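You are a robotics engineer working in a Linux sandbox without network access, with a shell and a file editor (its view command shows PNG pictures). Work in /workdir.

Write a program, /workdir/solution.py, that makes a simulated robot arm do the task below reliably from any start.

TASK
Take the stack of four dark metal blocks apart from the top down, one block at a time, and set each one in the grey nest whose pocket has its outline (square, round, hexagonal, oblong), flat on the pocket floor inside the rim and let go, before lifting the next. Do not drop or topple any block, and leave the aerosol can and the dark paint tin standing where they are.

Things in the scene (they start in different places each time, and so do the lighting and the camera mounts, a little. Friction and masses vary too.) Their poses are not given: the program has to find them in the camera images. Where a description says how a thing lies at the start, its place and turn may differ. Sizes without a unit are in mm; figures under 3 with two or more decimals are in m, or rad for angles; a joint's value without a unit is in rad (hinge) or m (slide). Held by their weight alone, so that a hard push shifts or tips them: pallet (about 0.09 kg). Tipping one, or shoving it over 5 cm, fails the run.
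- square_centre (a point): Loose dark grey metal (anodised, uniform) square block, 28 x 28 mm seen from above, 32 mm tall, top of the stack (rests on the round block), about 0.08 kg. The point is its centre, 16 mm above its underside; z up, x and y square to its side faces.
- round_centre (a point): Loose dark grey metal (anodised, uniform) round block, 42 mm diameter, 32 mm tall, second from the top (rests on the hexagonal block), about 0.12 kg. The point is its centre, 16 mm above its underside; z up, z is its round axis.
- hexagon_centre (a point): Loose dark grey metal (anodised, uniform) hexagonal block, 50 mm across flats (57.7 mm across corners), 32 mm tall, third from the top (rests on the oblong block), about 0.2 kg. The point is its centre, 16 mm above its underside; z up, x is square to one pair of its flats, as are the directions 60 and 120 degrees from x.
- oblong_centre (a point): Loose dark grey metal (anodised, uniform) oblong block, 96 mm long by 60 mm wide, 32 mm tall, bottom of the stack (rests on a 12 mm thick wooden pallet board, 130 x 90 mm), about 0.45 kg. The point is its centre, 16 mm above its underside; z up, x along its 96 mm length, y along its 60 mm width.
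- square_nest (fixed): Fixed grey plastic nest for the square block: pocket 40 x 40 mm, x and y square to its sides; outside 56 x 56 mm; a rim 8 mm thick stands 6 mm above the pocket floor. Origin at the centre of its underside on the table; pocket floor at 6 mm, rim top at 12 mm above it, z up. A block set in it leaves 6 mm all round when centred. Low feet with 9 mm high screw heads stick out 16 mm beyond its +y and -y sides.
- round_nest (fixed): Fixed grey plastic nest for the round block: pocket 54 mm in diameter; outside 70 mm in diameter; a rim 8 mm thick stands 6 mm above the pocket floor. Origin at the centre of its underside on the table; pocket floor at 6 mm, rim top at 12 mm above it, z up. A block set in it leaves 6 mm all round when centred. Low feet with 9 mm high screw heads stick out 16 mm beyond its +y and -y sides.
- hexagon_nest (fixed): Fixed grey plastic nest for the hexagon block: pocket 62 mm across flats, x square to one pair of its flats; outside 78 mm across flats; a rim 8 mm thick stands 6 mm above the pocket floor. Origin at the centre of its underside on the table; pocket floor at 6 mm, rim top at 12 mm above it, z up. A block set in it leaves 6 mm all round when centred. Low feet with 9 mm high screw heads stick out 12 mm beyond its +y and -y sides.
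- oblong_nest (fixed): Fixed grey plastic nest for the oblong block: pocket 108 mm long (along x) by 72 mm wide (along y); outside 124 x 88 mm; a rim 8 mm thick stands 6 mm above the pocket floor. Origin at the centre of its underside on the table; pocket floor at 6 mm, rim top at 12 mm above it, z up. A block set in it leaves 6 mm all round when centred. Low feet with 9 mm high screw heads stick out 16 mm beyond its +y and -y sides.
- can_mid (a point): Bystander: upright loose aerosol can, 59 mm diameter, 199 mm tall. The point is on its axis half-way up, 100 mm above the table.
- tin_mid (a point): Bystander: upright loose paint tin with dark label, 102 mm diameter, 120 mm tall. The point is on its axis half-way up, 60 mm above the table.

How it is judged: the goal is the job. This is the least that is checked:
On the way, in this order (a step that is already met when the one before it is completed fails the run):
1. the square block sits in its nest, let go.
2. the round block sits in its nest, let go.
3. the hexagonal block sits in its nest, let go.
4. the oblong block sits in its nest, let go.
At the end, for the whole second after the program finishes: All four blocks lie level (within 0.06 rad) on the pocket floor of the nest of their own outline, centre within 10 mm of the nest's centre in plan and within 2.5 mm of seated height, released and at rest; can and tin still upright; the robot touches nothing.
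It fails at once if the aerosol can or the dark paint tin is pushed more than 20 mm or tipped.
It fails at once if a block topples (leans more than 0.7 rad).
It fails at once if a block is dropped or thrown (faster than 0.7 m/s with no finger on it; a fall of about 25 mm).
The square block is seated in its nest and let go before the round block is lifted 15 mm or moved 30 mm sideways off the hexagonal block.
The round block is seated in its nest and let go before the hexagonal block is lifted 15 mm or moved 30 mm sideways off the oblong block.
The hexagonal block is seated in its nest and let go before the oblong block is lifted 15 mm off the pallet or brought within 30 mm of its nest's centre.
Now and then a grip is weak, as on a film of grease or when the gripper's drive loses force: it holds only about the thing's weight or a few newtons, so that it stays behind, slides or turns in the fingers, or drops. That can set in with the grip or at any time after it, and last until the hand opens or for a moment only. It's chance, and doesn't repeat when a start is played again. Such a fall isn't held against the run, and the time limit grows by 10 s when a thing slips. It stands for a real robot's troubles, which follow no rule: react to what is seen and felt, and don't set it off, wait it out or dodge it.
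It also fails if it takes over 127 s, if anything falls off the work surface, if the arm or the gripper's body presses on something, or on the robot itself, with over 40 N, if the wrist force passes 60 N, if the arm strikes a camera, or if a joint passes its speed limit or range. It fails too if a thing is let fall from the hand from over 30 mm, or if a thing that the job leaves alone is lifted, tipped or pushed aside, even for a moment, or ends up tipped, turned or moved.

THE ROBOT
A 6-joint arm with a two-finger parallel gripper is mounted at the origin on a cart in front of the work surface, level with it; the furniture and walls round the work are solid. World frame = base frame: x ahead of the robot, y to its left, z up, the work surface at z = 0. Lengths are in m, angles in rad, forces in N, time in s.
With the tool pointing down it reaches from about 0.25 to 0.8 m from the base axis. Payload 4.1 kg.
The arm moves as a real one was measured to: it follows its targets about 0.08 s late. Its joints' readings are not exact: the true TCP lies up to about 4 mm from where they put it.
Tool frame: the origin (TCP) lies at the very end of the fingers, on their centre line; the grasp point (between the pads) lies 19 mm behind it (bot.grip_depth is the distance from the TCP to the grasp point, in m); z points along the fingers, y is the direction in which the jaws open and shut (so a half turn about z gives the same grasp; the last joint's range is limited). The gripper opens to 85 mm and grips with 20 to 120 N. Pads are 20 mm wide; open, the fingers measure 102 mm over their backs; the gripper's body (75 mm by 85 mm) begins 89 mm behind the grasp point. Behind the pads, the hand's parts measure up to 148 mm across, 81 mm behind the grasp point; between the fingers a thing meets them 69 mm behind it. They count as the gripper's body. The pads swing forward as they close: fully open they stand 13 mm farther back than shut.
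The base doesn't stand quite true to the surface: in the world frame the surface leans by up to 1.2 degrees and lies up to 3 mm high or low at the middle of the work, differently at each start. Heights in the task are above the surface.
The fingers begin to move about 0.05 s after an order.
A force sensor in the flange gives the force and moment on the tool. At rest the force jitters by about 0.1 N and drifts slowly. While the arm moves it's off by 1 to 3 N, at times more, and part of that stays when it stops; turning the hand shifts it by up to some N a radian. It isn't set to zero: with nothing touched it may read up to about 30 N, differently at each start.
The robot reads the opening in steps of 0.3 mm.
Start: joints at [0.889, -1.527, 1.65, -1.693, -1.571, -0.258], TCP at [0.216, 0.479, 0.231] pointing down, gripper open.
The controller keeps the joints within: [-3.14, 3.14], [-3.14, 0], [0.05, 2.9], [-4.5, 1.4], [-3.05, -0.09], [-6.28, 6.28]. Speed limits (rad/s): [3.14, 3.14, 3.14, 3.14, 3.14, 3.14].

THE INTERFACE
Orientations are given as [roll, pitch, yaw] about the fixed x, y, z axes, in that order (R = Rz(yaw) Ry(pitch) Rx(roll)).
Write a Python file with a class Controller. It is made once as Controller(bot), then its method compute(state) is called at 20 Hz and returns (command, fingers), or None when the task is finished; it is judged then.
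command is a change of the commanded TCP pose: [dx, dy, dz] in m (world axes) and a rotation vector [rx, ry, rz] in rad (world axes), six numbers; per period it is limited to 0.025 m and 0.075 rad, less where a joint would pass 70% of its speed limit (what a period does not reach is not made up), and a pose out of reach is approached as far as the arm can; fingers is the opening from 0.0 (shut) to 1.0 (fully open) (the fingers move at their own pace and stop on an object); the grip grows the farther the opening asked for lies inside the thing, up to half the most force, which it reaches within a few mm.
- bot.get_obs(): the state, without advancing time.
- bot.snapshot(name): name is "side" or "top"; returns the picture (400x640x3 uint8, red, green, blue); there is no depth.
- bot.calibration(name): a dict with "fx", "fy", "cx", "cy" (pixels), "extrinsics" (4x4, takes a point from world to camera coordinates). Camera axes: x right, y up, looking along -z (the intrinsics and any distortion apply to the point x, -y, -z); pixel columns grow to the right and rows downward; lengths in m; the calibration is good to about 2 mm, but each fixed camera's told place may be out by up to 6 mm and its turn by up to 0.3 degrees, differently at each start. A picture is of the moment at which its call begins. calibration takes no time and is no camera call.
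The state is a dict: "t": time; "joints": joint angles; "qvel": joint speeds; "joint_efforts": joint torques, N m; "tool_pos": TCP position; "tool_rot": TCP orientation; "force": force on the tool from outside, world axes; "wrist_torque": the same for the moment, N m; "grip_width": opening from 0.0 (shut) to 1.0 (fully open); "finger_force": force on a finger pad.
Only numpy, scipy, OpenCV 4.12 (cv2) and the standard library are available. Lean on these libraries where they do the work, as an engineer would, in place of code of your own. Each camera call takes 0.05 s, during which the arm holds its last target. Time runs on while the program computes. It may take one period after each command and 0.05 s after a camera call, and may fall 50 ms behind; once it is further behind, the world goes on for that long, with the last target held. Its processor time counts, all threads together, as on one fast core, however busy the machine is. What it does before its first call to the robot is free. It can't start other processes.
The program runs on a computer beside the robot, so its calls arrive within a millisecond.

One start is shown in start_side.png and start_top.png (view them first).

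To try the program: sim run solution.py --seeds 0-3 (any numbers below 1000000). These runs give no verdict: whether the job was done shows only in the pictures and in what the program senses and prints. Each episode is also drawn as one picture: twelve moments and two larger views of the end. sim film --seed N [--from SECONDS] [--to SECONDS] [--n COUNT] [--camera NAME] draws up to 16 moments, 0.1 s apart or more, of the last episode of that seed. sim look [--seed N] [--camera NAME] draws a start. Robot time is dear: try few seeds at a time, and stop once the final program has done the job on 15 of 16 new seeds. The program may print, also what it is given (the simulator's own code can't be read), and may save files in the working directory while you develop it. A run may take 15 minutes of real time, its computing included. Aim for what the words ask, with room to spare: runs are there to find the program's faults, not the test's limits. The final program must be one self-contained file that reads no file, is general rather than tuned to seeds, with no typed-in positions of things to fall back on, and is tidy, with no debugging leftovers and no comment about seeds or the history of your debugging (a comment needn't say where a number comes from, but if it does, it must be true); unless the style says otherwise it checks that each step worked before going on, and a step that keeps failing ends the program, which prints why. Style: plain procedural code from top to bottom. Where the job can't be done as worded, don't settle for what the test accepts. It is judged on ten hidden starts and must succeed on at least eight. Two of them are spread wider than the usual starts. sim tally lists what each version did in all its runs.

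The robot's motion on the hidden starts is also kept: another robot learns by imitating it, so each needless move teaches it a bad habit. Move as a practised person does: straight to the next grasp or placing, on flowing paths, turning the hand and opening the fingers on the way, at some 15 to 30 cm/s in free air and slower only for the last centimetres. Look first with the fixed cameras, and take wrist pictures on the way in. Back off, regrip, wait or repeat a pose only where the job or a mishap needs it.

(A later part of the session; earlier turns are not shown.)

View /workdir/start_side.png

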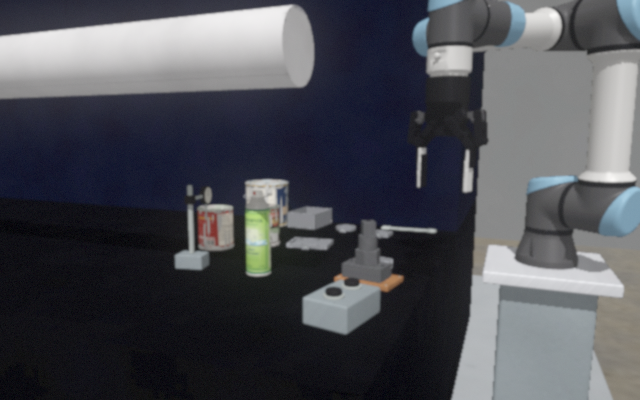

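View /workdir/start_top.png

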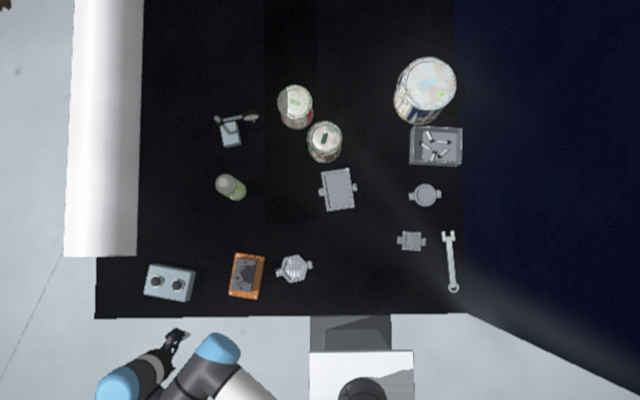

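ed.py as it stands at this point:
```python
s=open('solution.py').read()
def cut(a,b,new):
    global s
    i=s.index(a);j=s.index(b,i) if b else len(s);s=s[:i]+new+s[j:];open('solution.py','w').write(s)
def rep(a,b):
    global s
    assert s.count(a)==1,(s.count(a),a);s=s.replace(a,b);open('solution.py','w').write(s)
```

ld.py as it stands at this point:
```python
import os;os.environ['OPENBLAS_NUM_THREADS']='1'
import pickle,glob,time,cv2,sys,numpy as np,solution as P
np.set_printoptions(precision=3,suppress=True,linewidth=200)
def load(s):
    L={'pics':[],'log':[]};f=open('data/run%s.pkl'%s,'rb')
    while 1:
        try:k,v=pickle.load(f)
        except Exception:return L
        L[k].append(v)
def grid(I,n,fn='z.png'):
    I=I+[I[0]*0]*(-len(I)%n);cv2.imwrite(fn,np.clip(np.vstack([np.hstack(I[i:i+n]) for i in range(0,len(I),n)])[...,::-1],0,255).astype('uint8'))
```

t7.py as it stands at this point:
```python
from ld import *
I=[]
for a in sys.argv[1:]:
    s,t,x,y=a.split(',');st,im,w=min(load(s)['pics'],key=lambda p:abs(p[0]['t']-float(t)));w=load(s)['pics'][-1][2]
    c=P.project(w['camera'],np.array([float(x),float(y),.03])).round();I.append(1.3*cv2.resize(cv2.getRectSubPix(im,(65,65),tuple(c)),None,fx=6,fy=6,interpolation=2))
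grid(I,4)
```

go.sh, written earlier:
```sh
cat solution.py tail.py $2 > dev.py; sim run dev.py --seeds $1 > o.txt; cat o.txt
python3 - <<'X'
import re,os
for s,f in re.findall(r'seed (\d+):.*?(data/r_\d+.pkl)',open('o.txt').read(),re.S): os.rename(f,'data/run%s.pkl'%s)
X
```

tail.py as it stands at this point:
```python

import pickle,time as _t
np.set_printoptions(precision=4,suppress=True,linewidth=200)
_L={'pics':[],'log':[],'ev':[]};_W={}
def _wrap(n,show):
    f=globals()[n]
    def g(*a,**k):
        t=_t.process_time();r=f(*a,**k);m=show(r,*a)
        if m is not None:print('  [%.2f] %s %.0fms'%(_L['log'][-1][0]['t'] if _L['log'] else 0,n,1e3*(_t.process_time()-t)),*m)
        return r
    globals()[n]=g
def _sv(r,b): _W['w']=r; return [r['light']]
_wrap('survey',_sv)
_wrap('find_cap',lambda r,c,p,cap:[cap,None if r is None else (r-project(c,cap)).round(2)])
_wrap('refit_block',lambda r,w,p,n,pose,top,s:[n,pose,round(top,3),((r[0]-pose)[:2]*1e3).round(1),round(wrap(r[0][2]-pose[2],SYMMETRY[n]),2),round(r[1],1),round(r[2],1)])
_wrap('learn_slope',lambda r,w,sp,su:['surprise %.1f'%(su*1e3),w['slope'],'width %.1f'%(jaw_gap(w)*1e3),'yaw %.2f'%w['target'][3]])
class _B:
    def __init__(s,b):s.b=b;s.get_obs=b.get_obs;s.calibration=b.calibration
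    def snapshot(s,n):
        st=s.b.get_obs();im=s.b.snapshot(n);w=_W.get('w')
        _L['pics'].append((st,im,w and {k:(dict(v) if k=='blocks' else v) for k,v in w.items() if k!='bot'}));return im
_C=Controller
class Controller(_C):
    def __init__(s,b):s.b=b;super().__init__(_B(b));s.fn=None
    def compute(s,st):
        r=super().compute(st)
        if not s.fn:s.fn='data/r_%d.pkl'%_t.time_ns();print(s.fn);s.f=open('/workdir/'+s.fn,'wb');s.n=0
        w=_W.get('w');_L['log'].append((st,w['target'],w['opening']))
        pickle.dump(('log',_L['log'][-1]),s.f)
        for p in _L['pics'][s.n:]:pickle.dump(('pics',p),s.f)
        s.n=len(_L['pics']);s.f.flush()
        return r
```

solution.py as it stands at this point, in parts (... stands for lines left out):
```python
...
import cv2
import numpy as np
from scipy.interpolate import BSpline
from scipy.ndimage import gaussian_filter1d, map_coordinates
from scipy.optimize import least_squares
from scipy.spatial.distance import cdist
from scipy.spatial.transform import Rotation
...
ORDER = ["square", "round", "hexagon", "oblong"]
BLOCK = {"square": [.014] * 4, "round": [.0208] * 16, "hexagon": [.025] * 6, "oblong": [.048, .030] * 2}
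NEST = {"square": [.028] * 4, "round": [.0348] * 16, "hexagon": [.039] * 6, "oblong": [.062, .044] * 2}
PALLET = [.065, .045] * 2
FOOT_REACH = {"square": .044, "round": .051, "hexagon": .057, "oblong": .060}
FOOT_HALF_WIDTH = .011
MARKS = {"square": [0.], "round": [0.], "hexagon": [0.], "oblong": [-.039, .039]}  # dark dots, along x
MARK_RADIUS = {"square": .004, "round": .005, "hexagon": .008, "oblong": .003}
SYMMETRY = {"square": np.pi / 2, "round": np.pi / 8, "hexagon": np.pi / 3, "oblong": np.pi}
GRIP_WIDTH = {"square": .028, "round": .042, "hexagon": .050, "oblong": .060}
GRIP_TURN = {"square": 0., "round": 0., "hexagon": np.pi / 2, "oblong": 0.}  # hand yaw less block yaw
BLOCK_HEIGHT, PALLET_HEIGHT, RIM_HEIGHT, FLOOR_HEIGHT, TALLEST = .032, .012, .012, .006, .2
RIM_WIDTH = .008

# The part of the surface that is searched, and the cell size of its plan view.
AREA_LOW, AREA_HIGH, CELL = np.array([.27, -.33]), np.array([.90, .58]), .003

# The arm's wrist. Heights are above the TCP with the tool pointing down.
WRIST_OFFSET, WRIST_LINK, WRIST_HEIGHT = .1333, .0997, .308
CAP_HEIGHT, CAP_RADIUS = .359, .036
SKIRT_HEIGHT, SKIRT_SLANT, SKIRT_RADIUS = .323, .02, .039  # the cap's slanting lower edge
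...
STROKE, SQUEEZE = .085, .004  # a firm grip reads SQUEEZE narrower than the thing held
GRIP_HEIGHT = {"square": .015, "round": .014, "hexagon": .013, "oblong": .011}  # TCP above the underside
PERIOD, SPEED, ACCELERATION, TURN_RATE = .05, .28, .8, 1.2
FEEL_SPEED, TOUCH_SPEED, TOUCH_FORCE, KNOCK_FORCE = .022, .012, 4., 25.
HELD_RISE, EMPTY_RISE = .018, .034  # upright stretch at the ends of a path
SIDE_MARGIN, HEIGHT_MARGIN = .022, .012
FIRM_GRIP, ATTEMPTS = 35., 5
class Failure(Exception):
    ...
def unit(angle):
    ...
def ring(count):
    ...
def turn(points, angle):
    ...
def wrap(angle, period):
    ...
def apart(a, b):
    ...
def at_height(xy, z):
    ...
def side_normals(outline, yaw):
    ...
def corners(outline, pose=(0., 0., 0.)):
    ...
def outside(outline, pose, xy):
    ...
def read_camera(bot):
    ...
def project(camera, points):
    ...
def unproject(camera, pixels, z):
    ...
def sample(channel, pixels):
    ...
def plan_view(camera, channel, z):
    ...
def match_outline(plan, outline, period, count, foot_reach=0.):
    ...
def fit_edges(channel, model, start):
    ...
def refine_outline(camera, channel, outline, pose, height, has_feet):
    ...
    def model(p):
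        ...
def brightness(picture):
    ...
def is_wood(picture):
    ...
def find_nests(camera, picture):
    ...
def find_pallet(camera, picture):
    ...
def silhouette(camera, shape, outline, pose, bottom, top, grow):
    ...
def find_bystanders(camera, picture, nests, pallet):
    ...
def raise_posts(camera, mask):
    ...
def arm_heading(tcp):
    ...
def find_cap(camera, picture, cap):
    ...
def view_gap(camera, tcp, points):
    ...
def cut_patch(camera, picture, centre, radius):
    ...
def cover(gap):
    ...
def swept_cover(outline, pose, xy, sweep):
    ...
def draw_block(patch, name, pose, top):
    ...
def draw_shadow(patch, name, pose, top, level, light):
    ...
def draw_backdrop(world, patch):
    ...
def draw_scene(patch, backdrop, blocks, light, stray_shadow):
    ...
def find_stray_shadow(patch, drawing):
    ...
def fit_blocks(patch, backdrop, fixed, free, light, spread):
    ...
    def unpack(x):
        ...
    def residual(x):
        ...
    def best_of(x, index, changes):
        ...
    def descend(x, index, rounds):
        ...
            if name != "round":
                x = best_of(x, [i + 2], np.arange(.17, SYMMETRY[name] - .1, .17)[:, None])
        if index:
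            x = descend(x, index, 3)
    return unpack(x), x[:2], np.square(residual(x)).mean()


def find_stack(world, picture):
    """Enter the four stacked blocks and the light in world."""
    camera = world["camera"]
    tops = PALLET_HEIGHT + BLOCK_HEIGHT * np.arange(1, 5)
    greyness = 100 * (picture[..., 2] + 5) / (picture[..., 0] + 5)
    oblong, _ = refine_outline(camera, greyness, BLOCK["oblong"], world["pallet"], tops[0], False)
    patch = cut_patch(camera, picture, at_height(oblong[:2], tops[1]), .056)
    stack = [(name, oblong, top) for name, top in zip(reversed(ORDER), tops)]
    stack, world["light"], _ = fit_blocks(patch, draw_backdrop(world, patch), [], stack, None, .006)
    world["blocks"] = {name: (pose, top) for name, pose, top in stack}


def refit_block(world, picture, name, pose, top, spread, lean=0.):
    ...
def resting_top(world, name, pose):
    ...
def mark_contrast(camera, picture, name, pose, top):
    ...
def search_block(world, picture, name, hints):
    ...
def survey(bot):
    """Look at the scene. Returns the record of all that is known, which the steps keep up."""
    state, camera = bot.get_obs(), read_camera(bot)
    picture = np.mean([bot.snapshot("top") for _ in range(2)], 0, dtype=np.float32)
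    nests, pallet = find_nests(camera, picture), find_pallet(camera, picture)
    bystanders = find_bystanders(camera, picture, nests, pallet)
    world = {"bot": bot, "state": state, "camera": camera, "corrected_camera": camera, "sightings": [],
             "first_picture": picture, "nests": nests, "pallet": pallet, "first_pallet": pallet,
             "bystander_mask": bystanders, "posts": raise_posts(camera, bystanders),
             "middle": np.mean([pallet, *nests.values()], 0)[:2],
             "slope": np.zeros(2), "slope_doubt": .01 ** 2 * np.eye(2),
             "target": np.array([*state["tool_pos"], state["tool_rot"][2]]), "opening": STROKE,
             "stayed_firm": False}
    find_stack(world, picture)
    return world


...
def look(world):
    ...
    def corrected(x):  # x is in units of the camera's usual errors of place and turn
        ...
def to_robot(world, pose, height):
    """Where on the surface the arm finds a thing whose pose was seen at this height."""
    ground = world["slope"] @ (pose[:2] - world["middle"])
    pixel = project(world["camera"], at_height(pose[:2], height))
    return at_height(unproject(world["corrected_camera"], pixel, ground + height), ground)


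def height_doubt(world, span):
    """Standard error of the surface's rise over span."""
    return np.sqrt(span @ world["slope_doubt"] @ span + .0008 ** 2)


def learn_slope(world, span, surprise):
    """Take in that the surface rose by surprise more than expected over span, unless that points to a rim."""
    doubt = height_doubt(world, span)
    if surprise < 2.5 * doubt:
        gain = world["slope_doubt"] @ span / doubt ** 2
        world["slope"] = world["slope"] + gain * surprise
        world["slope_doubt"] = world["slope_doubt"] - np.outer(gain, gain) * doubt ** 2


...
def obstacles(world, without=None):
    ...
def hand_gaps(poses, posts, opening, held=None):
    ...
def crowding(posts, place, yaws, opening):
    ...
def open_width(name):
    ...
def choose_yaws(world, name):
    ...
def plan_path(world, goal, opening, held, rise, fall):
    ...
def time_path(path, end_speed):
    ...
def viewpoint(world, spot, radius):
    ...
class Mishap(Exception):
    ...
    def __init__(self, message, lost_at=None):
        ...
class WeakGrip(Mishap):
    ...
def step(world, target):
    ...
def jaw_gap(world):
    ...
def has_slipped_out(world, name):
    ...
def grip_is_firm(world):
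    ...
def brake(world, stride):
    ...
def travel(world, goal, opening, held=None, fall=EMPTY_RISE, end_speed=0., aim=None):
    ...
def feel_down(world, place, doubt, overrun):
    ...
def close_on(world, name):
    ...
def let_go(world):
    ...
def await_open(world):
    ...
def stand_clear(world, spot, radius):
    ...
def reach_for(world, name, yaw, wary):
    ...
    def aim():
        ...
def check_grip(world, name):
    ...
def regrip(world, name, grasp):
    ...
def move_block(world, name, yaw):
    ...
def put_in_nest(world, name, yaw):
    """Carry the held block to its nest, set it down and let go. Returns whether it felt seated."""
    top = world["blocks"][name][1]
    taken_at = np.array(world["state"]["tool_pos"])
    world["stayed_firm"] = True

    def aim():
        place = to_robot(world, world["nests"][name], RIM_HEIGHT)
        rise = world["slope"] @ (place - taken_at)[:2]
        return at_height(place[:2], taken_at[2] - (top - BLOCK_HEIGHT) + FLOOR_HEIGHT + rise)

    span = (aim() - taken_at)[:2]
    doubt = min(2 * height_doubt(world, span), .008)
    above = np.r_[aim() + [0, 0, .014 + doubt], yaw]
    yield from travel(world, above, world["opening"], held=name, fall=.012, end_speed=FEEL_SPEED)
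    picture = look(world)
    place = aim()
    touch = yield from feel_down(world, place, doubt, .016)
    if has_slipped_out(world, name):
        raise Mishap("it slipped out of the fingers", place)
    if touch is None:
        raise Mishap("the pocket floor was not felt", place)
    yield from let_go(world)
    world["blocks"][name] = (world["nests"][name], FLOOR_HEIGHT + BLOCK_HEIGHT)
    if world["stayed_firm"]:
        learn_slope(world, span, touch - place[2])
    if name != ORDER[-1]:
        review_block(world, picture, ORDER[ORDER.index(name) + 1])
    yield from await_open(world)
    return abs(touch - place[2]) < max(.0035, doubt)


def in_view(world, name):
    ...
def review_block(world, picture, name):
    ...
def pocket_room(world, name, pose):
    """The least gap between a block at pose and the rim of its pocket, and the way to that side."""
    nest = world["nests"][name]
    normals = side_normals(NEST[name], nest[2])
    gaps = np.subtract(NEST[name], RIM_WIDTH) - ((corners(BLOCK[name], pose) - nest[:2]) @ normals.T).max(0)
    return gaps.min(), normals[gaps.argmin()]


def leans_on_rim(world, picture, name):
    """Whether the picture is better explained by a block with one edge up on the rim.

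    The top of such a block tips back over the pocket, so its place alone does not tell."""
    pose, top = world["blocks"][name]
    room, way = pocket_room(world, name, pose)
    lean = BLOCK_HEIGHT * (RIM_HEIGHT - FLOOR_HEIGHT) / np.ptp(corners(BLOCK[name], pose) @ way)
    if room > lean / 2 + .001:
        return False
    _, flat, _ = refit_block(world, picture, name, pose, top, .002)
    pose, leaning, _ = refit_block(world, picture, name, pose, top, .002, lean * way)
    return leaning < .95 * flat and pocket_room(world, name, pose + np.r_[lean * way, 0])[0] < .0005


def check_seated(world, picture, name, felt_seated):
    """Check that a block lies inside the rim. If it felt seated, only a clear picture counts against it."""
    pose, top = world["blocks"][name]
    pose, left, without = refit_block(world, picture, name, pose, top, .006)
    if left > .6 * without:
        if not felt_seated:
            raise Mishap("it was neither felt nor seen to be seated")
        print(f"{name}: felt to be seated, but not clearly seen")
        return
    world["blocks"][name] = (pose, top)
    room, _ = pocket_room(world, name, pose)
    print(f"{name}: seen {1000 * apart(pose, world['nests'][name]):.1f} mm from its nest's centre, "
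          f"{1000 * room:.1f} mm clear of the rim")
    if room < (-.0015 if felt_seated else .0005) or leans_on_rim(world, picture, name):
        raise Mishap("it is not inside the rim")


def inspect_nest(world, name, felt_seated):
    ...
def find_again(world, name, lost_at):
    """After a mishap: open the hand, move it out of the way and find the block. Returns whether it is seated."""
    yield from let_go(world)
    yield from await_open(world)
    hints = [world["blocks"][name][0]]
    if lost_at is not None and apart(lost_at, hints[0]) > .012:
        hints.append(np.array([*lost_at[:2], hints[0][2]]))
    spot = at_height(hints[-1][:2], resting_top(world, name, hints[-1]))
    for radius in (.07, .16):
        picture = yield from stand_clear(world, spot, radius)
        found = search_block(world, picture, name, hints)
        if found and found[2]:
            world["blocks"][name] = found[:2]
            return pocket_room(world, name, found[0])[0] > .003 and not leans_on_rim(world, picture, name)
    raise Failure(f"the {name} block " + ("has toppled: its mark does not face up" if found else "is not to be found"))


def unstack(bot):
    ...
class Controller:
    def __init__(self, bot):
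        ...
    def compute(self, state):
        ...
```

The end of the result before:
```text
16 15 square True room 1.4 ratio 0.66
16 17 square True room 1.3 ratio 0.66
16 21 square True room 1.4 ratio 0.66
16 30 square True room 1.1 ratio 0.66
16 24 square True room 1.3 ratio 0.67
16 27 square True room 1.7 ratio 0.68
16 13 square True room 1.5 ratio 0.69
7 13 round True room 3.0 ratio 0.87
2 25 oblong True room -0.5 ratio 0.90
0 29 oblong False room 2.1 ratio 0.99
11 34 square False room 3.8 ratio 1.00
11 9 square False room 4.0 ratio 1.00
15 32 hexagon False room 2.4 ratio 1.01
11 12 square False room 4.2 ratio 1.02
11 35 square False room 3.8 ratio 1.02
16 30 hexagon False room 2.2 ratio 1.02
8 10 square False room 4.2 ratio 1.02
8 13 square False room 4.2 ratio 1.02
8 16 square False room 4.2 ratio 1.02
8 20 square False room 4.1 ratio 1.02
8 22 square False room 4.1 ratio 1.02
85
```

```bash
cd /workdir; python3 - <<'E'
from ed import *
rep("def leans_on_rim(world, picture, name):","def leans_on_rim(world, picture, name, felt_seated):")
rep("    return leaning < .95 * flat and pocket_room(world, name, pose + np.r_[lean * way, 0])[0] < .0005","""    room_below, _ = pocket_room(world, name, pose + np.r_[lean * way, 0])
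    return leaning < (.82 if felt_seated else .97) * flat and room_below < .001""")
rep("or leans_on_rim(world, picture, name):","or leans_on_rim(world, picture, name, felt_seated):")
rep("not leans_on_rim(world, picture, name)","not leans_on_rim(world, picture, name, False)")
E
sed -i "s/if k!='bot'/if k not in('bot','first_picture','bystander_mask')/" tail.py
cat > inj4.py <<'E'
_pn=put_in_nest;_done=set()
def put_in_nest(w,n,yaw):
    global to_robot
    t=to_robot
    if n not in _done:
        k=int(w['pallet'][0]*200)+len(_done);d=side_normals(NEST[n],w['nests'][n][2])[k%len(NEST[n])]*.0095;print('INJ',n,d)
        to_robot=lambda *a:t(*a)+[*d,0]
    try:r=yield from _pn(w,n,yaw)
    finally:to_robot=t
    _done.add(n);return r
E
bash go.sh 17-18 inj4.py | grep -v "find_cap\|refit"
```

```text
seed 17: stopped at 8.07 s: the program stopped with an error, or used up its computing time (8.07 s, 0.72 s of it while the program computed)
  peaks (forces smoothed over 0.04 s; joint_speed as a share of its limit): {'wrist_N': 17.06, 'joint_speed': 0.28}
  printed:
    Traceback (most recent call last):
      File "/workdir/dev.py", line 1108, in compute
        r=super().compute(st)
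      File "/workdir/dev.py", line 1075, in compute
        command = self.job.send(state if self.started else None)
      File "/workdir/dev.py", line 1057, in unstack
        yield from inspect_nest(world, name, felt_seated)
      File "/workdir/dev.py", line 1017, in inspect_nest
        check_seated(world, picture, name, felt_seated)
        ~~~~~~~~~~~~^^^^^^^^^^^^^^^^^^^^^^^^^^^^^^^^^^^
      File "/workdir/dev.py", line 1008, in check_seated
        if room < (-.0015 if felt_seated else .0005) or leans_on_rim(world, picture, name, felt_seated):
                                                        ~~~~~~~~~~~~^^^^^^^^^^^^^^^^^^^^^^^^^^^^^^^^^^^
      File "/workdir/dev.py", line 990, in leans_on_rim
      File "/workdir/dev.py", line 1090, in g
        t=_t.process_time();r=f(*a,**k);m=show(r,*a)
                                          ~~~~^^^^^^
    TypeError: <lambda>() takes 7 positional arguments but 8 were given
      [0.00] survey 1614ms [-0.1617 -0.001 ]
    data/r_1799216056196600916.pkl
    INJ square [ 0.0012 -0.0094]
      [6.72] learn_slope 0ms surprise 4.7 [0. 0.] width 23.8 yaw 1.70
    square: seen 3.1 mm from its nest's centre, 2.9 mm clear of the rim
seed 18: stopped at 9.92 s: the program stopped with an error, or used up its computing time (9.92 s, 0.88 s of it while the program computed)
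  peaks (forces smoothed over 0.04 s; joint_speed as a share of its limit): {'wrist_N': 12.68, 'joint_speed': 0.26}
  printed:
    Traceback (most recent call last):
      File "/workdir/dev.py", line 1108, in compute
        r=super().compute(st)
      File "/workdir/dev.py", line 1075, in compute
        command = self.job.send(state if self.started else None)
      File "/workdir/dev.py", line 1052, in unstack
        check_seated(world, picture, unseen, True)
        ~~~~~~~~~~~~^^^^^^^^^^^^^^^^^^^^^^^^^^^^^^
      File "/workdir/dev.py", line 1008, in check_seated
        if room < (-.0015 if felt_seated else .0005) or leans_on_rim(world, picture, name, felt_seated):
                                                        ~~~~~~~~~~~~^^^^^^^^^^^^^^^^^^^^^^^^^^^^^^^^^^^
      File "/workdir/dev.py", line 990, in leans_on_rim
      File "/workdir/dev.py", line 1090, in g
        t=_t.process_time();r=f(*a,**k);m=show(r,*a)
                                          ~~~~^^^^^^
    TypeError: <lambda>() takes 7 positional arguments but 8 were given
      [0.00] survey 1754ms [0.5838 0.7256]
    data/r_1799216056211578034.pkl
    INJ square [-0.0091 -0.0027]
      [7.58] learn_slope 0ms surprise 2.9 [-0.0065  0.0069] width 24.3 yaw 1.86
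    square: seen 5.5 mm from its nest's centre, 0.0 mm clear of the rim
seed 17 drawn, picture: /workdir/pics/film_44_17.png
seed 18 drawn, picture: /workdir/pics/film_44_18.png
2 run
```

```bash
cd /workdir; sed -i 's/lambda r,w,p,n,pose,top,s:/lambda r,w,p,n,pose,top,*s:/' tail.py; bash go.sh 17-18 inj4.py | grep -v "find_cap\|refit"
```

```text
seed 17: ran (53.26 s, 1.91 s of it while the program computed)
  peaks (forces smoothed over 0.04 s; joint_speed as a share of its limit): {'wrist_N': 17.92, 'joint_speed': 0.4}
  printed:
      [0.00] survey 2049ms [-0.1617 -0.001 ]
    data/r_1799216308129112004.pkl
    INJ square [ 0.0012 -0.0094]
      [6.94] learn_slope 0ms surprise 4.7 [0. 0.] width 23.8 yaw 1.70
    square: seen 3.0 mm from its nest's centre, 2.6 mm clear of the rim
    square: it is not inside the rim at 8.2 s
      [13.76] learn_slope 0ms surprise 2.9 [0. 0.] width 24.1 yaw 1.70
    INJ round [ 0.0092 -0.0025]
      [18.61] learn_slope 0ms surprise 10.2 [0. 0.] width 37.3 yaw 1.70
    round: seen 5.5 mm from its nest's centre, 0.6 mm clear of the rim
    round: it is not inside the rim at 20.0 s
      [25.33] learn_slope 0ms surprise 2.8 [0. 0.] width 38.8 yaw 1.70
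    round: seen 0.1 mm from its nest's centre, 5.9 mm clear of the rim
    INJ hexagon [-0.0081  0.0049]
      [30.53] learn_slope 0ms surprise 7.8 [0. 0.] width 46.1 yaw 2.07
    hexagon: seen 6.7 mm from its nest's centre, -1.1 mm clear of the rim
    hexagon: it is not inside the rim at 31.9 s
      [37.23] learn_slope 0ms surprise 2.8 [0. 0.] width 46.3 yaw 2.07
    hexagon: seen 2.2 mm from its nest's centre, 3.9 mm clear of the rim
    INJ oblong [-0.0095 -0.0006]
    oblong: the grip went weak at 39.9 s
    INJ oblong [-0.0095 -0.0006]
      [44.13] learn_slope 0ms surprise 11.3 [-0.0093  0.0202] width 55.9 yaw 3.20
    oblong: seen 9.7 mm from its nest's centre, -3.7 mm clear of the rim
    oblong: it is not inside the rim at 45.5 s
      [50.39] learn_slope 0ms surprise 2.7 [-0.0093  0.0202] width 55.9 yaw 3.20
    oblong: seen 0.3 mm from its nest's centre, 5.5 mm clear of the rim
    All four blocks are in their nests.
seed 18: ran (45.09 s, 2.49 s of it while the program computed)
  peaks (forces smoothed over 0.04 s; joint_speed as a share of its limit): {'wrist_N': 16.81, 'joint_speed': 0.36}
  printed:
      [0.00] survey 2038ms [0.5838 0.7256]
    data/r_1799216308124723049.pkl
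    INJ square [-0.0091 -0.0027]
      [7.58] learn_slope 0ms surprise 2.9 [-0.0065  0.0069] width 24.3 yaw 1.86
    square: seen 5.5 mm from its nest's centre, 0.0 mm clear of the rim
    square: it is not inside the rim at 9.9 s
      [15.49] learn_slope 0ms surprise 2.8 [-0.0065  0.0069] width 26.9 yaw 1.86
    square: seen 3.8 mm from its nest's centre, 2.2 mm clear of the rim
    INJ round [-0.0027 -0.0091]
      [22.02] learn_slope 0ms surprise 0.8 [-0.009   0.0047] width 38.0 yaw 1.86
    round: felt to be seated, but not clearly seen
    INJ hexagon [0.0003 0.0095]
      [28.57] learn_slope 0ms surprise -3.0 [-0.0081  0.0001] width 46.6 yaw 1.02
    hexagon: seen 7.0 mm from its nest's centre, -1.3 mm clear of the rim
    INJ oblong [0.0017 0.0093]
      [34.83] learn_slope 0ms surprise 6.2 [-0.0081  0.0001] width 56.4 yaw -0.18
    oblong: seen 7.6 mm from its nest's centre, -2.1 mm clear of the rim
    oblong: it is not inside the rim at 36.4 s
      [42.09] learn_slope 0ms surprise 2.7 [-0.0081  0.0001] width 57.2 yaw -0.18
    oblong: seen 0.7 mm from its nest's centre, 5.3 mm clear of the rim
    All four blocks are in their nests.
seed 17 drawn, picture: /workdir/pics/film_46_17.png
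seed 18 drawn, picture: /workdir/pics/film_46_18.png
2 run
```

```bash
cd /workdir; python3 - <<'E'
from ed import *
import ed
rep('''room < (-.0015 if felt_seated else .0005) or leans_on_rim(world, picture, name, felt_seated):
''','''room < .0005 or leans_on_rim(world, picture, name, felt_seated):
        forget_slope(world)
''')
rep('''             "slope": np.zeros(2), "slope_doubt": .01 ** 2 * np.eye(2),
''','')
rep("    find_stack(world, picture)\n    return","    forget_slope(world)\n    find_stack(world, picture)\n    return")
rep("def height_doubt",'''def forget_slope(world):
    world["slope"], world["slope_doubt"] = np.zeros(2), .01 ** 2 * np.eye(2)


def height_doubt''')
rep("if surprise < 2.5 * doubt:","if -4 * doubt < surprise < 2.5 * doubt:")
rep("unless that points to a rim.","if that is credible.")
rep('''    if world["stayed_firm"]:
''','''    if world["stayed_firm"] and np.isclose(top, STACK_TOP[name]):
''')
rep("RIM_WIDTH = .008","RIM_WIDTH = .008\nSTACK_TOP = {name: PALLET_HEIGHT + BLOCK_HEIGHT * (4 - i) for i, name in enumerate(ORDER)}")
rep("    tops = PALLET_HEIGHT + BLOCK_HEIGHT * np.arange(1, 5)\n","")
rep("tops[0], False","STACK_TOP[\"oblong\"], False");rep("tops[1])","STACK_TOP[\"hexagon\"])")
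rep("[(name, oblong, top) for name, top in zip(reversed(ORDER), tops)]","[(name, oblong, STACK_TOP[name]) for name in reversed(ORDER)]")
E
cat > ends.py <<'E'
import cv2,glob,sys,os,numpy as np
I=[]
for s in sys.argv[1:]:
    a=cv2.imread(max(glob.glob('pics/film_*_%s.png'%s),key=os.path.getmtime))[675:]
    o=cv2.convertScaleAbs(np.hstack([cv2.resize(a[140:350,150:470],(410,300),interpolation=2),cv2.resize(a[205:335,800:1030],(530,300),interpolation=2)]),alpha=1.5);cv2.putText(o,s,(5,20),0,.7,(0,255,255));I.append(o)
cv2.imwrite('z.png',np.vstack([np.hstack(I[i:i+2]) for i in range(0,len(I),2)]))
E
sim run solution.py --seeds 1000-1007; python3 ends.py 17 18 $(seq 1000 1007)
```

View /workdir/z.png

```text
seed 1000: ran (32.44 s, 1.04 s of it while the program computed)
  peaks (forces smoothed over 0.04 s; joint_speed as a share of its limit): {'wrist_N': 16.54, 'joint_speed': 0.36}
  printed:
    square: seen 1.9 mm from its nest's centre, 4.2 mm clear of the rim
    round: seen 0.8 mm from its nest's centre, 5.2 mm clear of the rim
    hexagon: seen 1.8 mm from its nest's centre, 4.2 mm clear of the rim
    oblong: seen 2.0 mm from its nest's centre, 3.3 mm clear of the rim
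    All four blocks are in their nests.
seed 1001: ran (25.82 s, 0.92 s of it while the program computed)
  peaks (forces smoothed over 0.04 s; joint_speed as a share of its limit): {'wrist_N': 12.13, 'joint_speed': 0.42}
  printed:
    square: seen 0.5 mm from its nest's centre, 5.2 mm clear of the rim
    round: seen 0.3 mm from its nest's centre, 5.7 mm clear of the rim
    oblong: seen 2.2 mm from its nest's centre, 3.7 mm clear of the rim
    All four blocks are in their nests.
seed 1002: ran (30.41 s, 1.06 s of it while the program computed)
  peaks (forces smoothed over 0.04 s; joint_speed as a share of its limit): {'wrist_N': 12.08, 'joint_speed': 0.28}
  printed:
    square: seen 1.6 mm from its nest's centre, 4.0 mm clear of the rim
    round: seen 1.3 mm from its nest's centre, 4.7 mm clear of the rim
    hexagon: seen 2.0 mm from its nest's centre, 3.8 mm clear of the rim
    oblong: seen 3.0 mm from its nest's centre, 3.0 mm clear of the rim
    All four blocks are in their nests.
seed 1003: ran (26.85 s, 1.0 s of it while the program computed)
  peaks (forces smoothed over 0.04 s; joint_speed as a share of its limit): {'wrist_N': 14.73, 'joint_speed': 0.38}
  printed:
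    square: seen 0.9 mm from its nest's centre, 4.3 mm clear of the rim
    round: seen 1.1 mm from its nest's centre, 4.9 mm clear of the rim
    hexagon: seen 1.7 mm from its nest's centre, 4.3 mm clear of the rim
    oblong: seen 1.0 mm from its nest's centre, 4.8 mm clear of the rim
    All four blocks are in their nests.
seed 1004: ran (12.7 s, 1.15 s of it while the program computed)
  peaks (forces smoothed over 0.04 s; joint_speed as a share of its limit): {'wrist_N': 8.19, 'joint_speed': 0.23}
  printed:
    square: the grip went weak at 4.1 s
    square: seen 10.8 mm from its nest's centre, -6.2 mm clear of the rim
    square: it is not inside the rim at 9.5 s
    Stopped: the square block has toppled: its mark does not face up.
seed 1005: ran (27.53 s, 1.18 s of it while the program computed)
  peaks (forces smoothed over 0.04 s; joint_speed as a share of its limit): {'wrist_N': 19.29, 'joint_speed': 0.31}
  printed:
    square: seen 3.3 mm from its nest's centre, 2.9 mm clear of the rim
    round: seen 3.3 mm from its nest's centre, 2.7 mm clear of the rim
    hexagon: seen 3.5 mm from its nest's centre, 2.5 mm clear of the rim
    oblong: seen 1.7 mm from its nest's centre, 4.2 mm clear of the rim
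    All four blocks are in their nests.
seed 1006: ran (32.51 s, 0.91 s of it while the program computed)
  peaks (forces smoothed over 0.04 s; joint_speed as a share of its limit): {'wrist_N': 18.56, 'joint_speed': 0.35}
  printed:
    square: the grip went weak at 3.2 s
    square: seen 1.2 mm from its nest's centre, 4.8 mm clear of the rim
    round: seen 0.2 mm from its nest's centre, 5.8 mm clear of the rim
    hexagon: the grip went weak at 18.9 s
    hexagon: seen 1.3 mm from its nest's centre, 3.8 mm clear of the rim
    oblong: seen 0.6 mm from its nest's centre, 4.6 mm clear of the rim
    All four blocks are in their nests.
seed 1007: ran (30.6 s, 1.15 s of it while the program computed)
  peaks (forces smoothed over 0.04 s; joint_speed as a share of its limit): {'wrist_N': 12.62, 'joint_speed': 0.29}
  printed:
    square: seen 2.4 mm from its nest's centre, 3.1 mm clear of the rim
    round: the grip went weak at 10.8 s
    round: seen 0.5 mm from its nest's centre, 5.5 mm clear of the rim
    hexagon: seen 2.2 mm from its nest's centre, 3.5 mm clear of the rim
    oblong: seen 0.4 mm from its nest's centre, 5.3 mm clear of the rim
    All four blocks are in their nests.
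seed 1000 drawn, picture: /workdir/pics/film_54_1000.png
seed 1001 drawn, picture: /workdir/pics/film_54_1001.png
seed 1002 drawn, picture: /workdir/pics/film_54_1002.png
seed 1003 drawn, picture: /workdir/pics/film_54_1003.png
seed 1004 drawn, picture: /workdir/pics/film_54_1004.png
seed 1005 drawn, picture: /workdir/pics/film_54_1005.png
seed 1006 drawn, picture: /workdir/pics/film_54_1006.png
seed 1007 drawn, picture: /workdir/pics/film_54_1007.png
8 run
```

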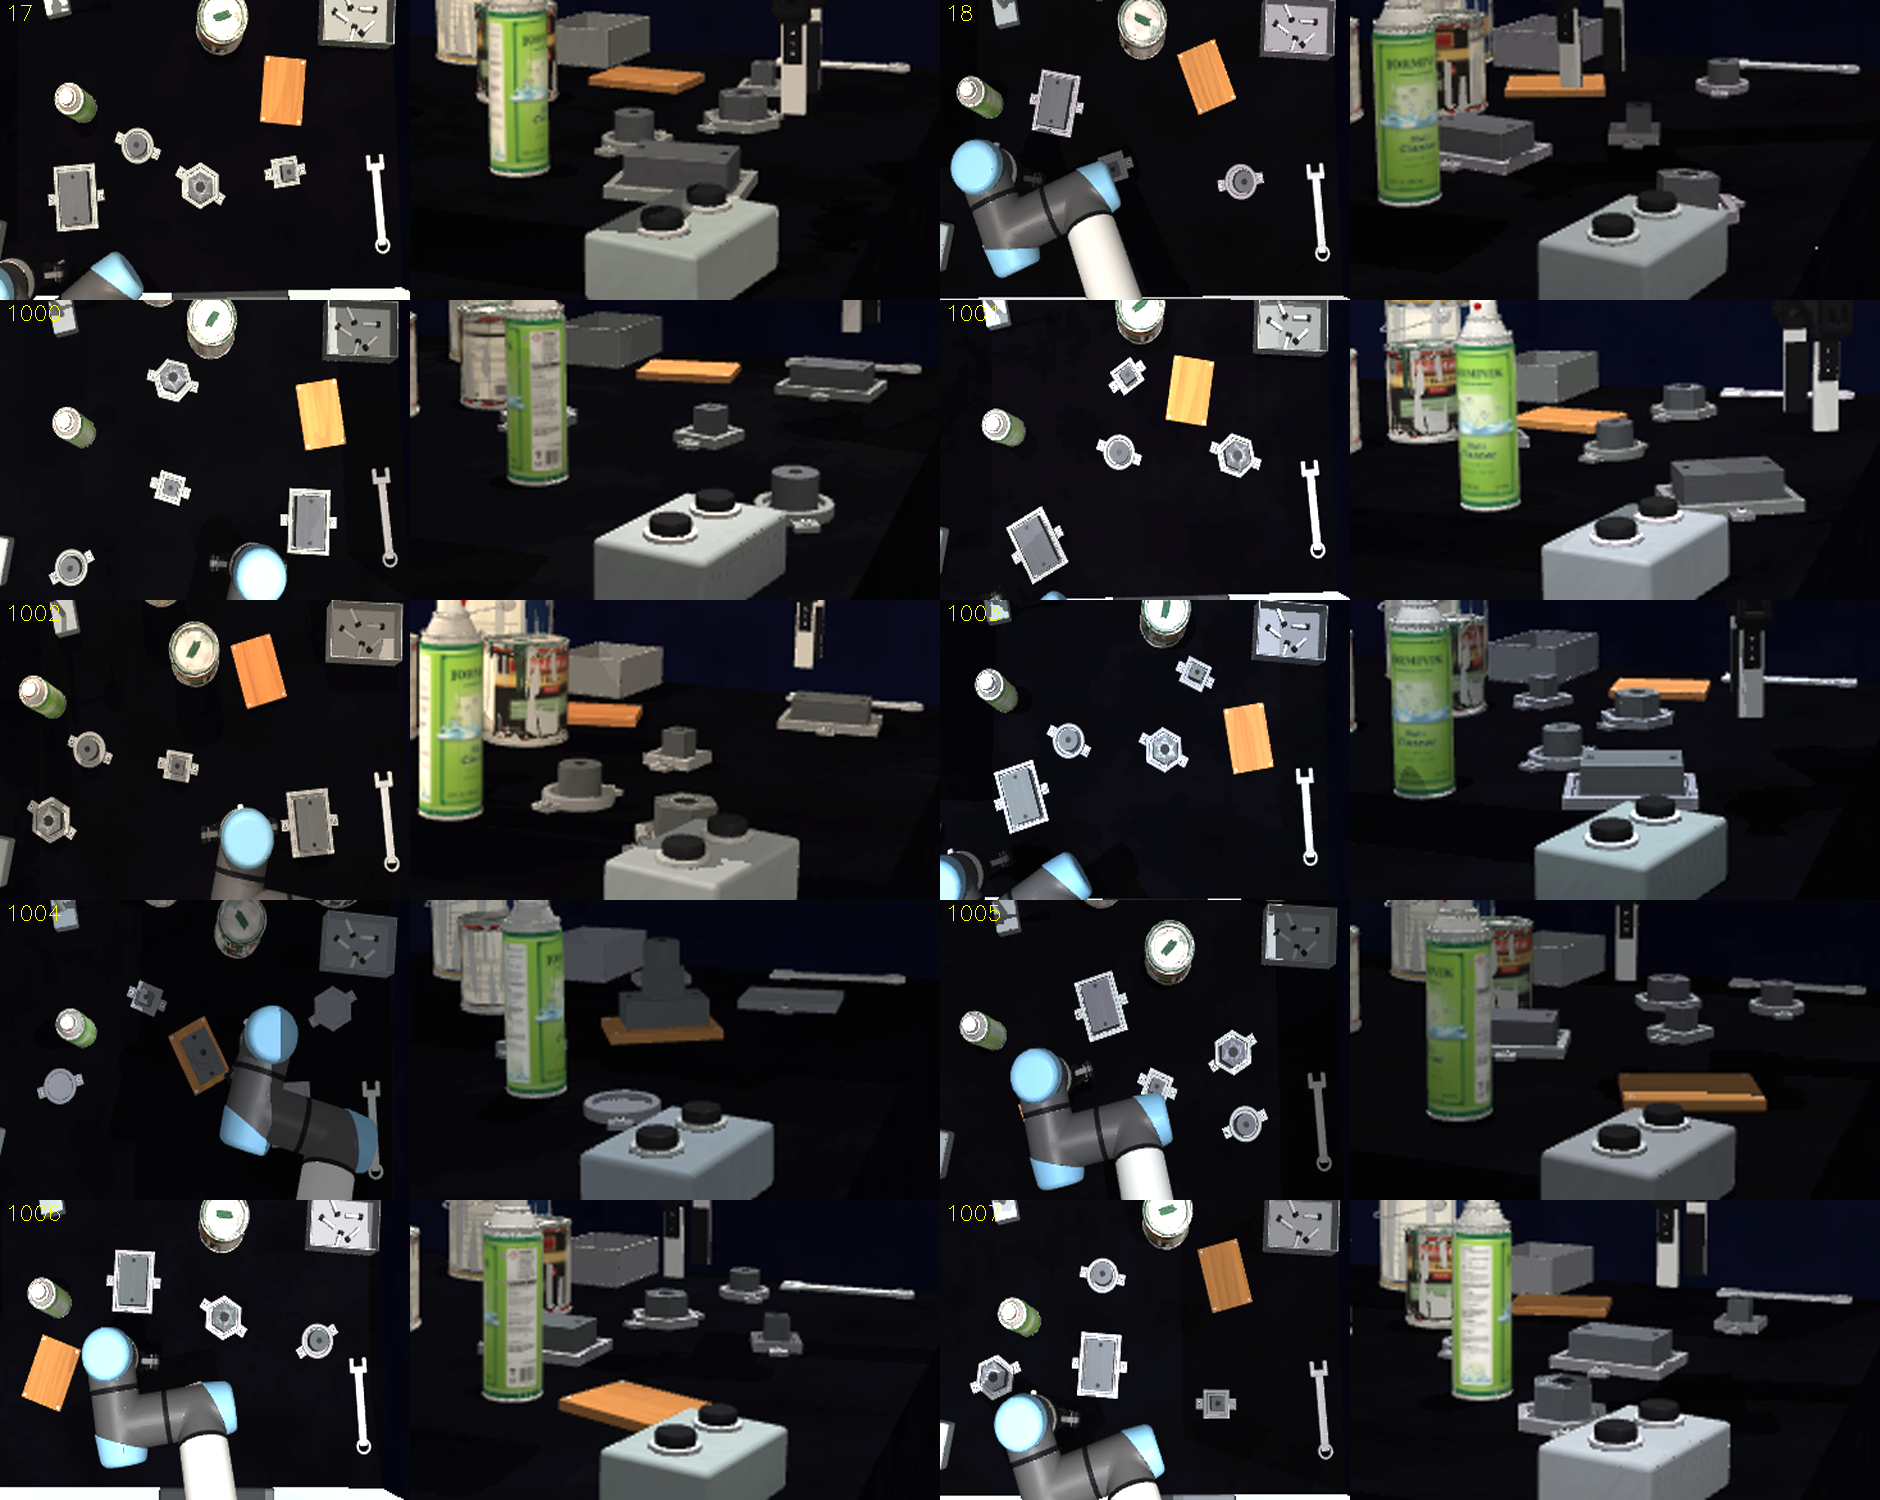

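```bash
cd /workdir; python3 -c "
import cv2
a=cv2.imread('pics/film_54_1004.png')[675:][175:305,225:355];cv2.imwrite('z2.png',cv2.convertScaleAbs(cv2.resize(a,None,fx=7,fy=7,interpolation=2),alpha=3))"; bash go.sh 1004; sed -i 's/1.3\*cv2/2.4*cv2/' t7.py; python3 - <<'E'
from ld import *
w=load(1004)['pics'][2][2];p=w['pallet'];n=w['nests']['square'];print(w['blocks'],p)
os.system('python3 t7.py '+' '.join('1004,%f,%f,%f'%(t,*q[:2]) for t,q in((0,p),(5.5,p),(0,n),(8.5,n),(10,n),(13,n),(19,n),(30,n))))
E
```

View /workdir/z.png

View /workdir/z2.png

```text
seed 1004: ran (52.18 s, 1.98 s of it while the program computed)
  peaks (forces smoothed over 0.04 s; joint_speed as a share of its limit): {'wrist_N': 20.14, 'joint_speed': 0.24}
  printed:
      [0.00] survey 1783ms [ 0.0145 -0.5152]
    data/r_1799216665633830568.pkl
      [3.08] find_cap 16ms [0.5461 0.084  0.528 ] [2.74 1.69]
      [3.62] find_cap 12ms [0.5534 0.0858 0.4827] [0.07 0.05]
      [5.42] find_cap 13ms [0.6649 0.2127 0.4011] [ 0.37 -0.03]
      [6.38] learn_slope 0ms surprise 2.5 [0.008  0.0091] width 25.1 yaw 1.22
      [8.28] find_cap 12ms [0.5545 0.0871 0.4496] [-0.04 -0.  ]
      [8.28] refit_block 92ms square [ 0.6608  0.2059 -0.3492] 0.038 [-0.8  9.2] -0.01 33.2 78.5
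    square: seen 9.3 mm from its nest's centre, -2.5 mm clear of the rim
    square: it is not inside the rim at 8.3 s
      [8.53] find_cap 12ms [0.5544 0.0871 0.449 ] [-0.04  0.04]
      [8.53] refit_block 108ms square [ 0.66    0.2151 -0.3548] 0.041 [-1.4 -2. ] -0.03 30.9 62.7
      [8.53] refit_block 76ms square [ 0.6586  0.2131 -0.3858] 0.041 [-0.7 -1. ] -0.03 37.8 84.7
      [8.53] refit_block 93ms square [ 0.657   0.21   -0.1122] 0.041 [1.7 4.1] -0.36 30.1 64.5
      [8.53] refit_block 67ms square [0.6587 0.2141 2.6718] 0.041 [0. 0.] 0.0 38.1 84.7
      [11.78] find_cap 16ms [0.6617 0.2194 0.3827] [ 0.11 -0.03]
      [12.83] find_cap 12ms [0.6647 0.2134 0.3984] [-0.  0.]
      [16.73] find_cap 16ms [0.5544 0.0872 0.4487] [-0.01 -0.  ]
      [16.73] refit_block 84ms square [ 0.6608  0.2059 -0.3492] 0.038 [-1.4  6. ] 0.09 32.3 73.2
    square: seen 6.2 mm from its nest's centre, -0.4 mm clear of the rim
    square: it is not inside the rim at 16.8 s
      [16.98] find_cap 15ms [0.5544 0.0872 0.4482] [0.02 0.04]
      [16.98] refit_block 96ms square [ 0.6594  0.2119 -0.2578] 0.041 [-0.4  0.1] -0.0 29.8 58.8
      [16.98] refit_block 80ms square [ 0.659   0.212  -0.2591] 0.041 [ 0.1 -0.3] 0.01 37.4 77.9
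      [16.98] refit_block 88ms square [0.657  0.189  0.3366] 0.041 [1.9 5.9] -0.44 39.2 55.5
      [16.98] refit_block 68ms square [0.6589 0.1949 1.4709] 0.041 [1.8 0.4] -0.0 56.0 75.4
      [16.98] refit_block 96ms square [0.654  0.228  0.1122] 0.041 [  6.6 -12.2] -0.23 29.2 54.6
      [16.98] refit_block 68ms square [0.6606 0.2158 1.4557] 0.041 [-1.1 -2. ] -0.06 38.8 77.3
      [20.42] find_cap 16ms [0.6633 0.2212 0.3827] [0.09 0.01]
      [21.57] find_cap 16ms [0.6647 0.2135 0.3984] [0.01 0.02]
      [23.47] find_cap 12ms [0.5369 0.2135 0.4596] [0.09 0.05]
      [23.47] refit_block 100ms square [ 0.6608  0.2059 -0.3492] 0.038 [-2.5  6.9] -0.02 31.3 72.3
    square: seen 7.3 mm from its nest's centre, 0.1 mm clear of the rim
    square: it is not inside the rim at 23.5 s
      [24.42] find_cap 11ms [0.4934 0.2547 0.5077] [0.21 0.  ]
      [24.42] refit_block 112ms square [ 0.6583  0.2128 -0.374 ] 0.041 [0.1 0.4] -0.01 27.6 58.1
      [24.42] refit_block 72ms square [ 0.6583  0.2132 -0.3842] 0.041 [0. 0.] 0.0 36.7 76.8
      [24.42] refit_block 116ms square [0.657  0.189  0.3366] 0.041 [ 1.  10.8] 0.62 38.7 53.7
      [24.42] refit_block 100ms square [0.658  0.1998 0.9545] 0.041 [ 0.9 13.6] 0.27 30.9 77.4
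      [24.42] refit_block 112ms square [0.654  0.228  0.3366] 0.041 [  3.7 -15.4] -0.74 26.9 51.3
      [24.42] refit_block 92ms square [0.6577 0.2126 1.1662] 0.041 [0.5 0.6] 0.03 36.6 76.8
      [27.54] find_cap 16ms [0.6626 0.2208 0.3827] [0.01 0.02]
      [28.59] find_cap 16ms [0.6645 0.2134 0.3982] [0.03 0.02]
      [30.69] find_cap 16ms [0.5367 0.2134 0.4595] [0.03 0.01]
      [30.69] refit_block 95ms square [ 0.6608  0.2059 -0.3492] 0.038 [-2.4  4.6] 0.07 32.3 68.9
    square: seen 5.2 mm from its nest's centre, 1.2 mm clear of the rim
      [30.69] refit_block 76ms square [ 0.6584  0.2105 -0.2782] 0.038 [0.2 0.9] 0.01 32.7 83.8
      [30.69] refit_block 76ms square [ 0.6584  0.2105 -0.2782] 0.038 [ 5.2 -1.2] -0.09 34.2 83.8
      [33.40] find_cap 17ms [0.5542 0.0871 0.4487] [-0.02  0.04]
      [35.70] find_cap 14ms [0.4882 0.3956 0.4024] [-0.   0.2]
      [36.85] learn_slope 0ms surprise 3.1 [-0.0019  0.009 ] width 37.5 yaw 0.83
      [36.85] refit_block 138ms hexagon [0.551  0.0805 1.2927] 0.076 [-0.5 -0.5] 0.06 3.6 13.6
      [39.30] find_cap 15ms [0.554  0.0869 0.4167] [-0.08  0.06]
      [39.30] refit_block 80ms round [0.4852 0.3878 0.2517] 0.038 [0.3 2.6] 0.0 23.7 106.8
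    round: seen 2.7 mm from its nest's centre, 3.3 mm clear of the rim
    hexagon: the grip went weak at 39.9 s
      [42.95] find_cap 11ms [ 0.6545 -0.1948  0.3948] [-0.52  0.49]
      [43.95] learn_slope 0ms surprise 0.6 [-0.0001  0.0086] width 46.1 yaw 0.03
      [43.95] refit_block 222ms oblong [0.5502 0.0811 0.5167] 0.044 [-0.3 -0.3] 0.0 6.9 16.2
      [46.27] find_cap 16ms [0.5537 0.0869 0.3827] [ 0.11 -0.01]
      [46.27] refit_block 100ms hexagon [ 0.65   -0.2008  0.5497] 0.038 [-0.7  0.3] 0.02 8.5 56.5
    hexagon: seen 0.8 mm from its nest's centre, 4.9 mm clear of the rim
      [48.12] find_cap 17ms [ 0.4465 -0.1051  0.3956] [-0.32  0.38]
      [49.37] learn_slope 0ms surprise -1.6 [0.0072 0.0109] width 55.9 yaw 0.07
      [50.72] find_cap 16ms [ 0.3286 -0.1542  0.4593] [-0.73 -0.34]
      [50.72] refit_block 208ms oblong [ 0.4426 -0.1102  0.0728] 0.038 [0.4 0.3] 0.0 10.0 46.7
    oblong: seen 0.5 mm from its nest's centre, 5.6 mm clear of the rim
    All four blocks are in their nests.
seed 1004 drawn, picture: /workdir/pics/film_55_1004.png
1 run
{'oblong': (array([0.55 , 0.081, 0.517]), 0.044), 'hexagon': (array([0.551, 0.08 , 1.293]), 0.076), 'round': (array([0.551, 0.08 , 0.517]), 0.108), 'square': (array([0.55 , 0.08 , 1.372]), 0.14)} [0.552 0.088 0.498]
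```

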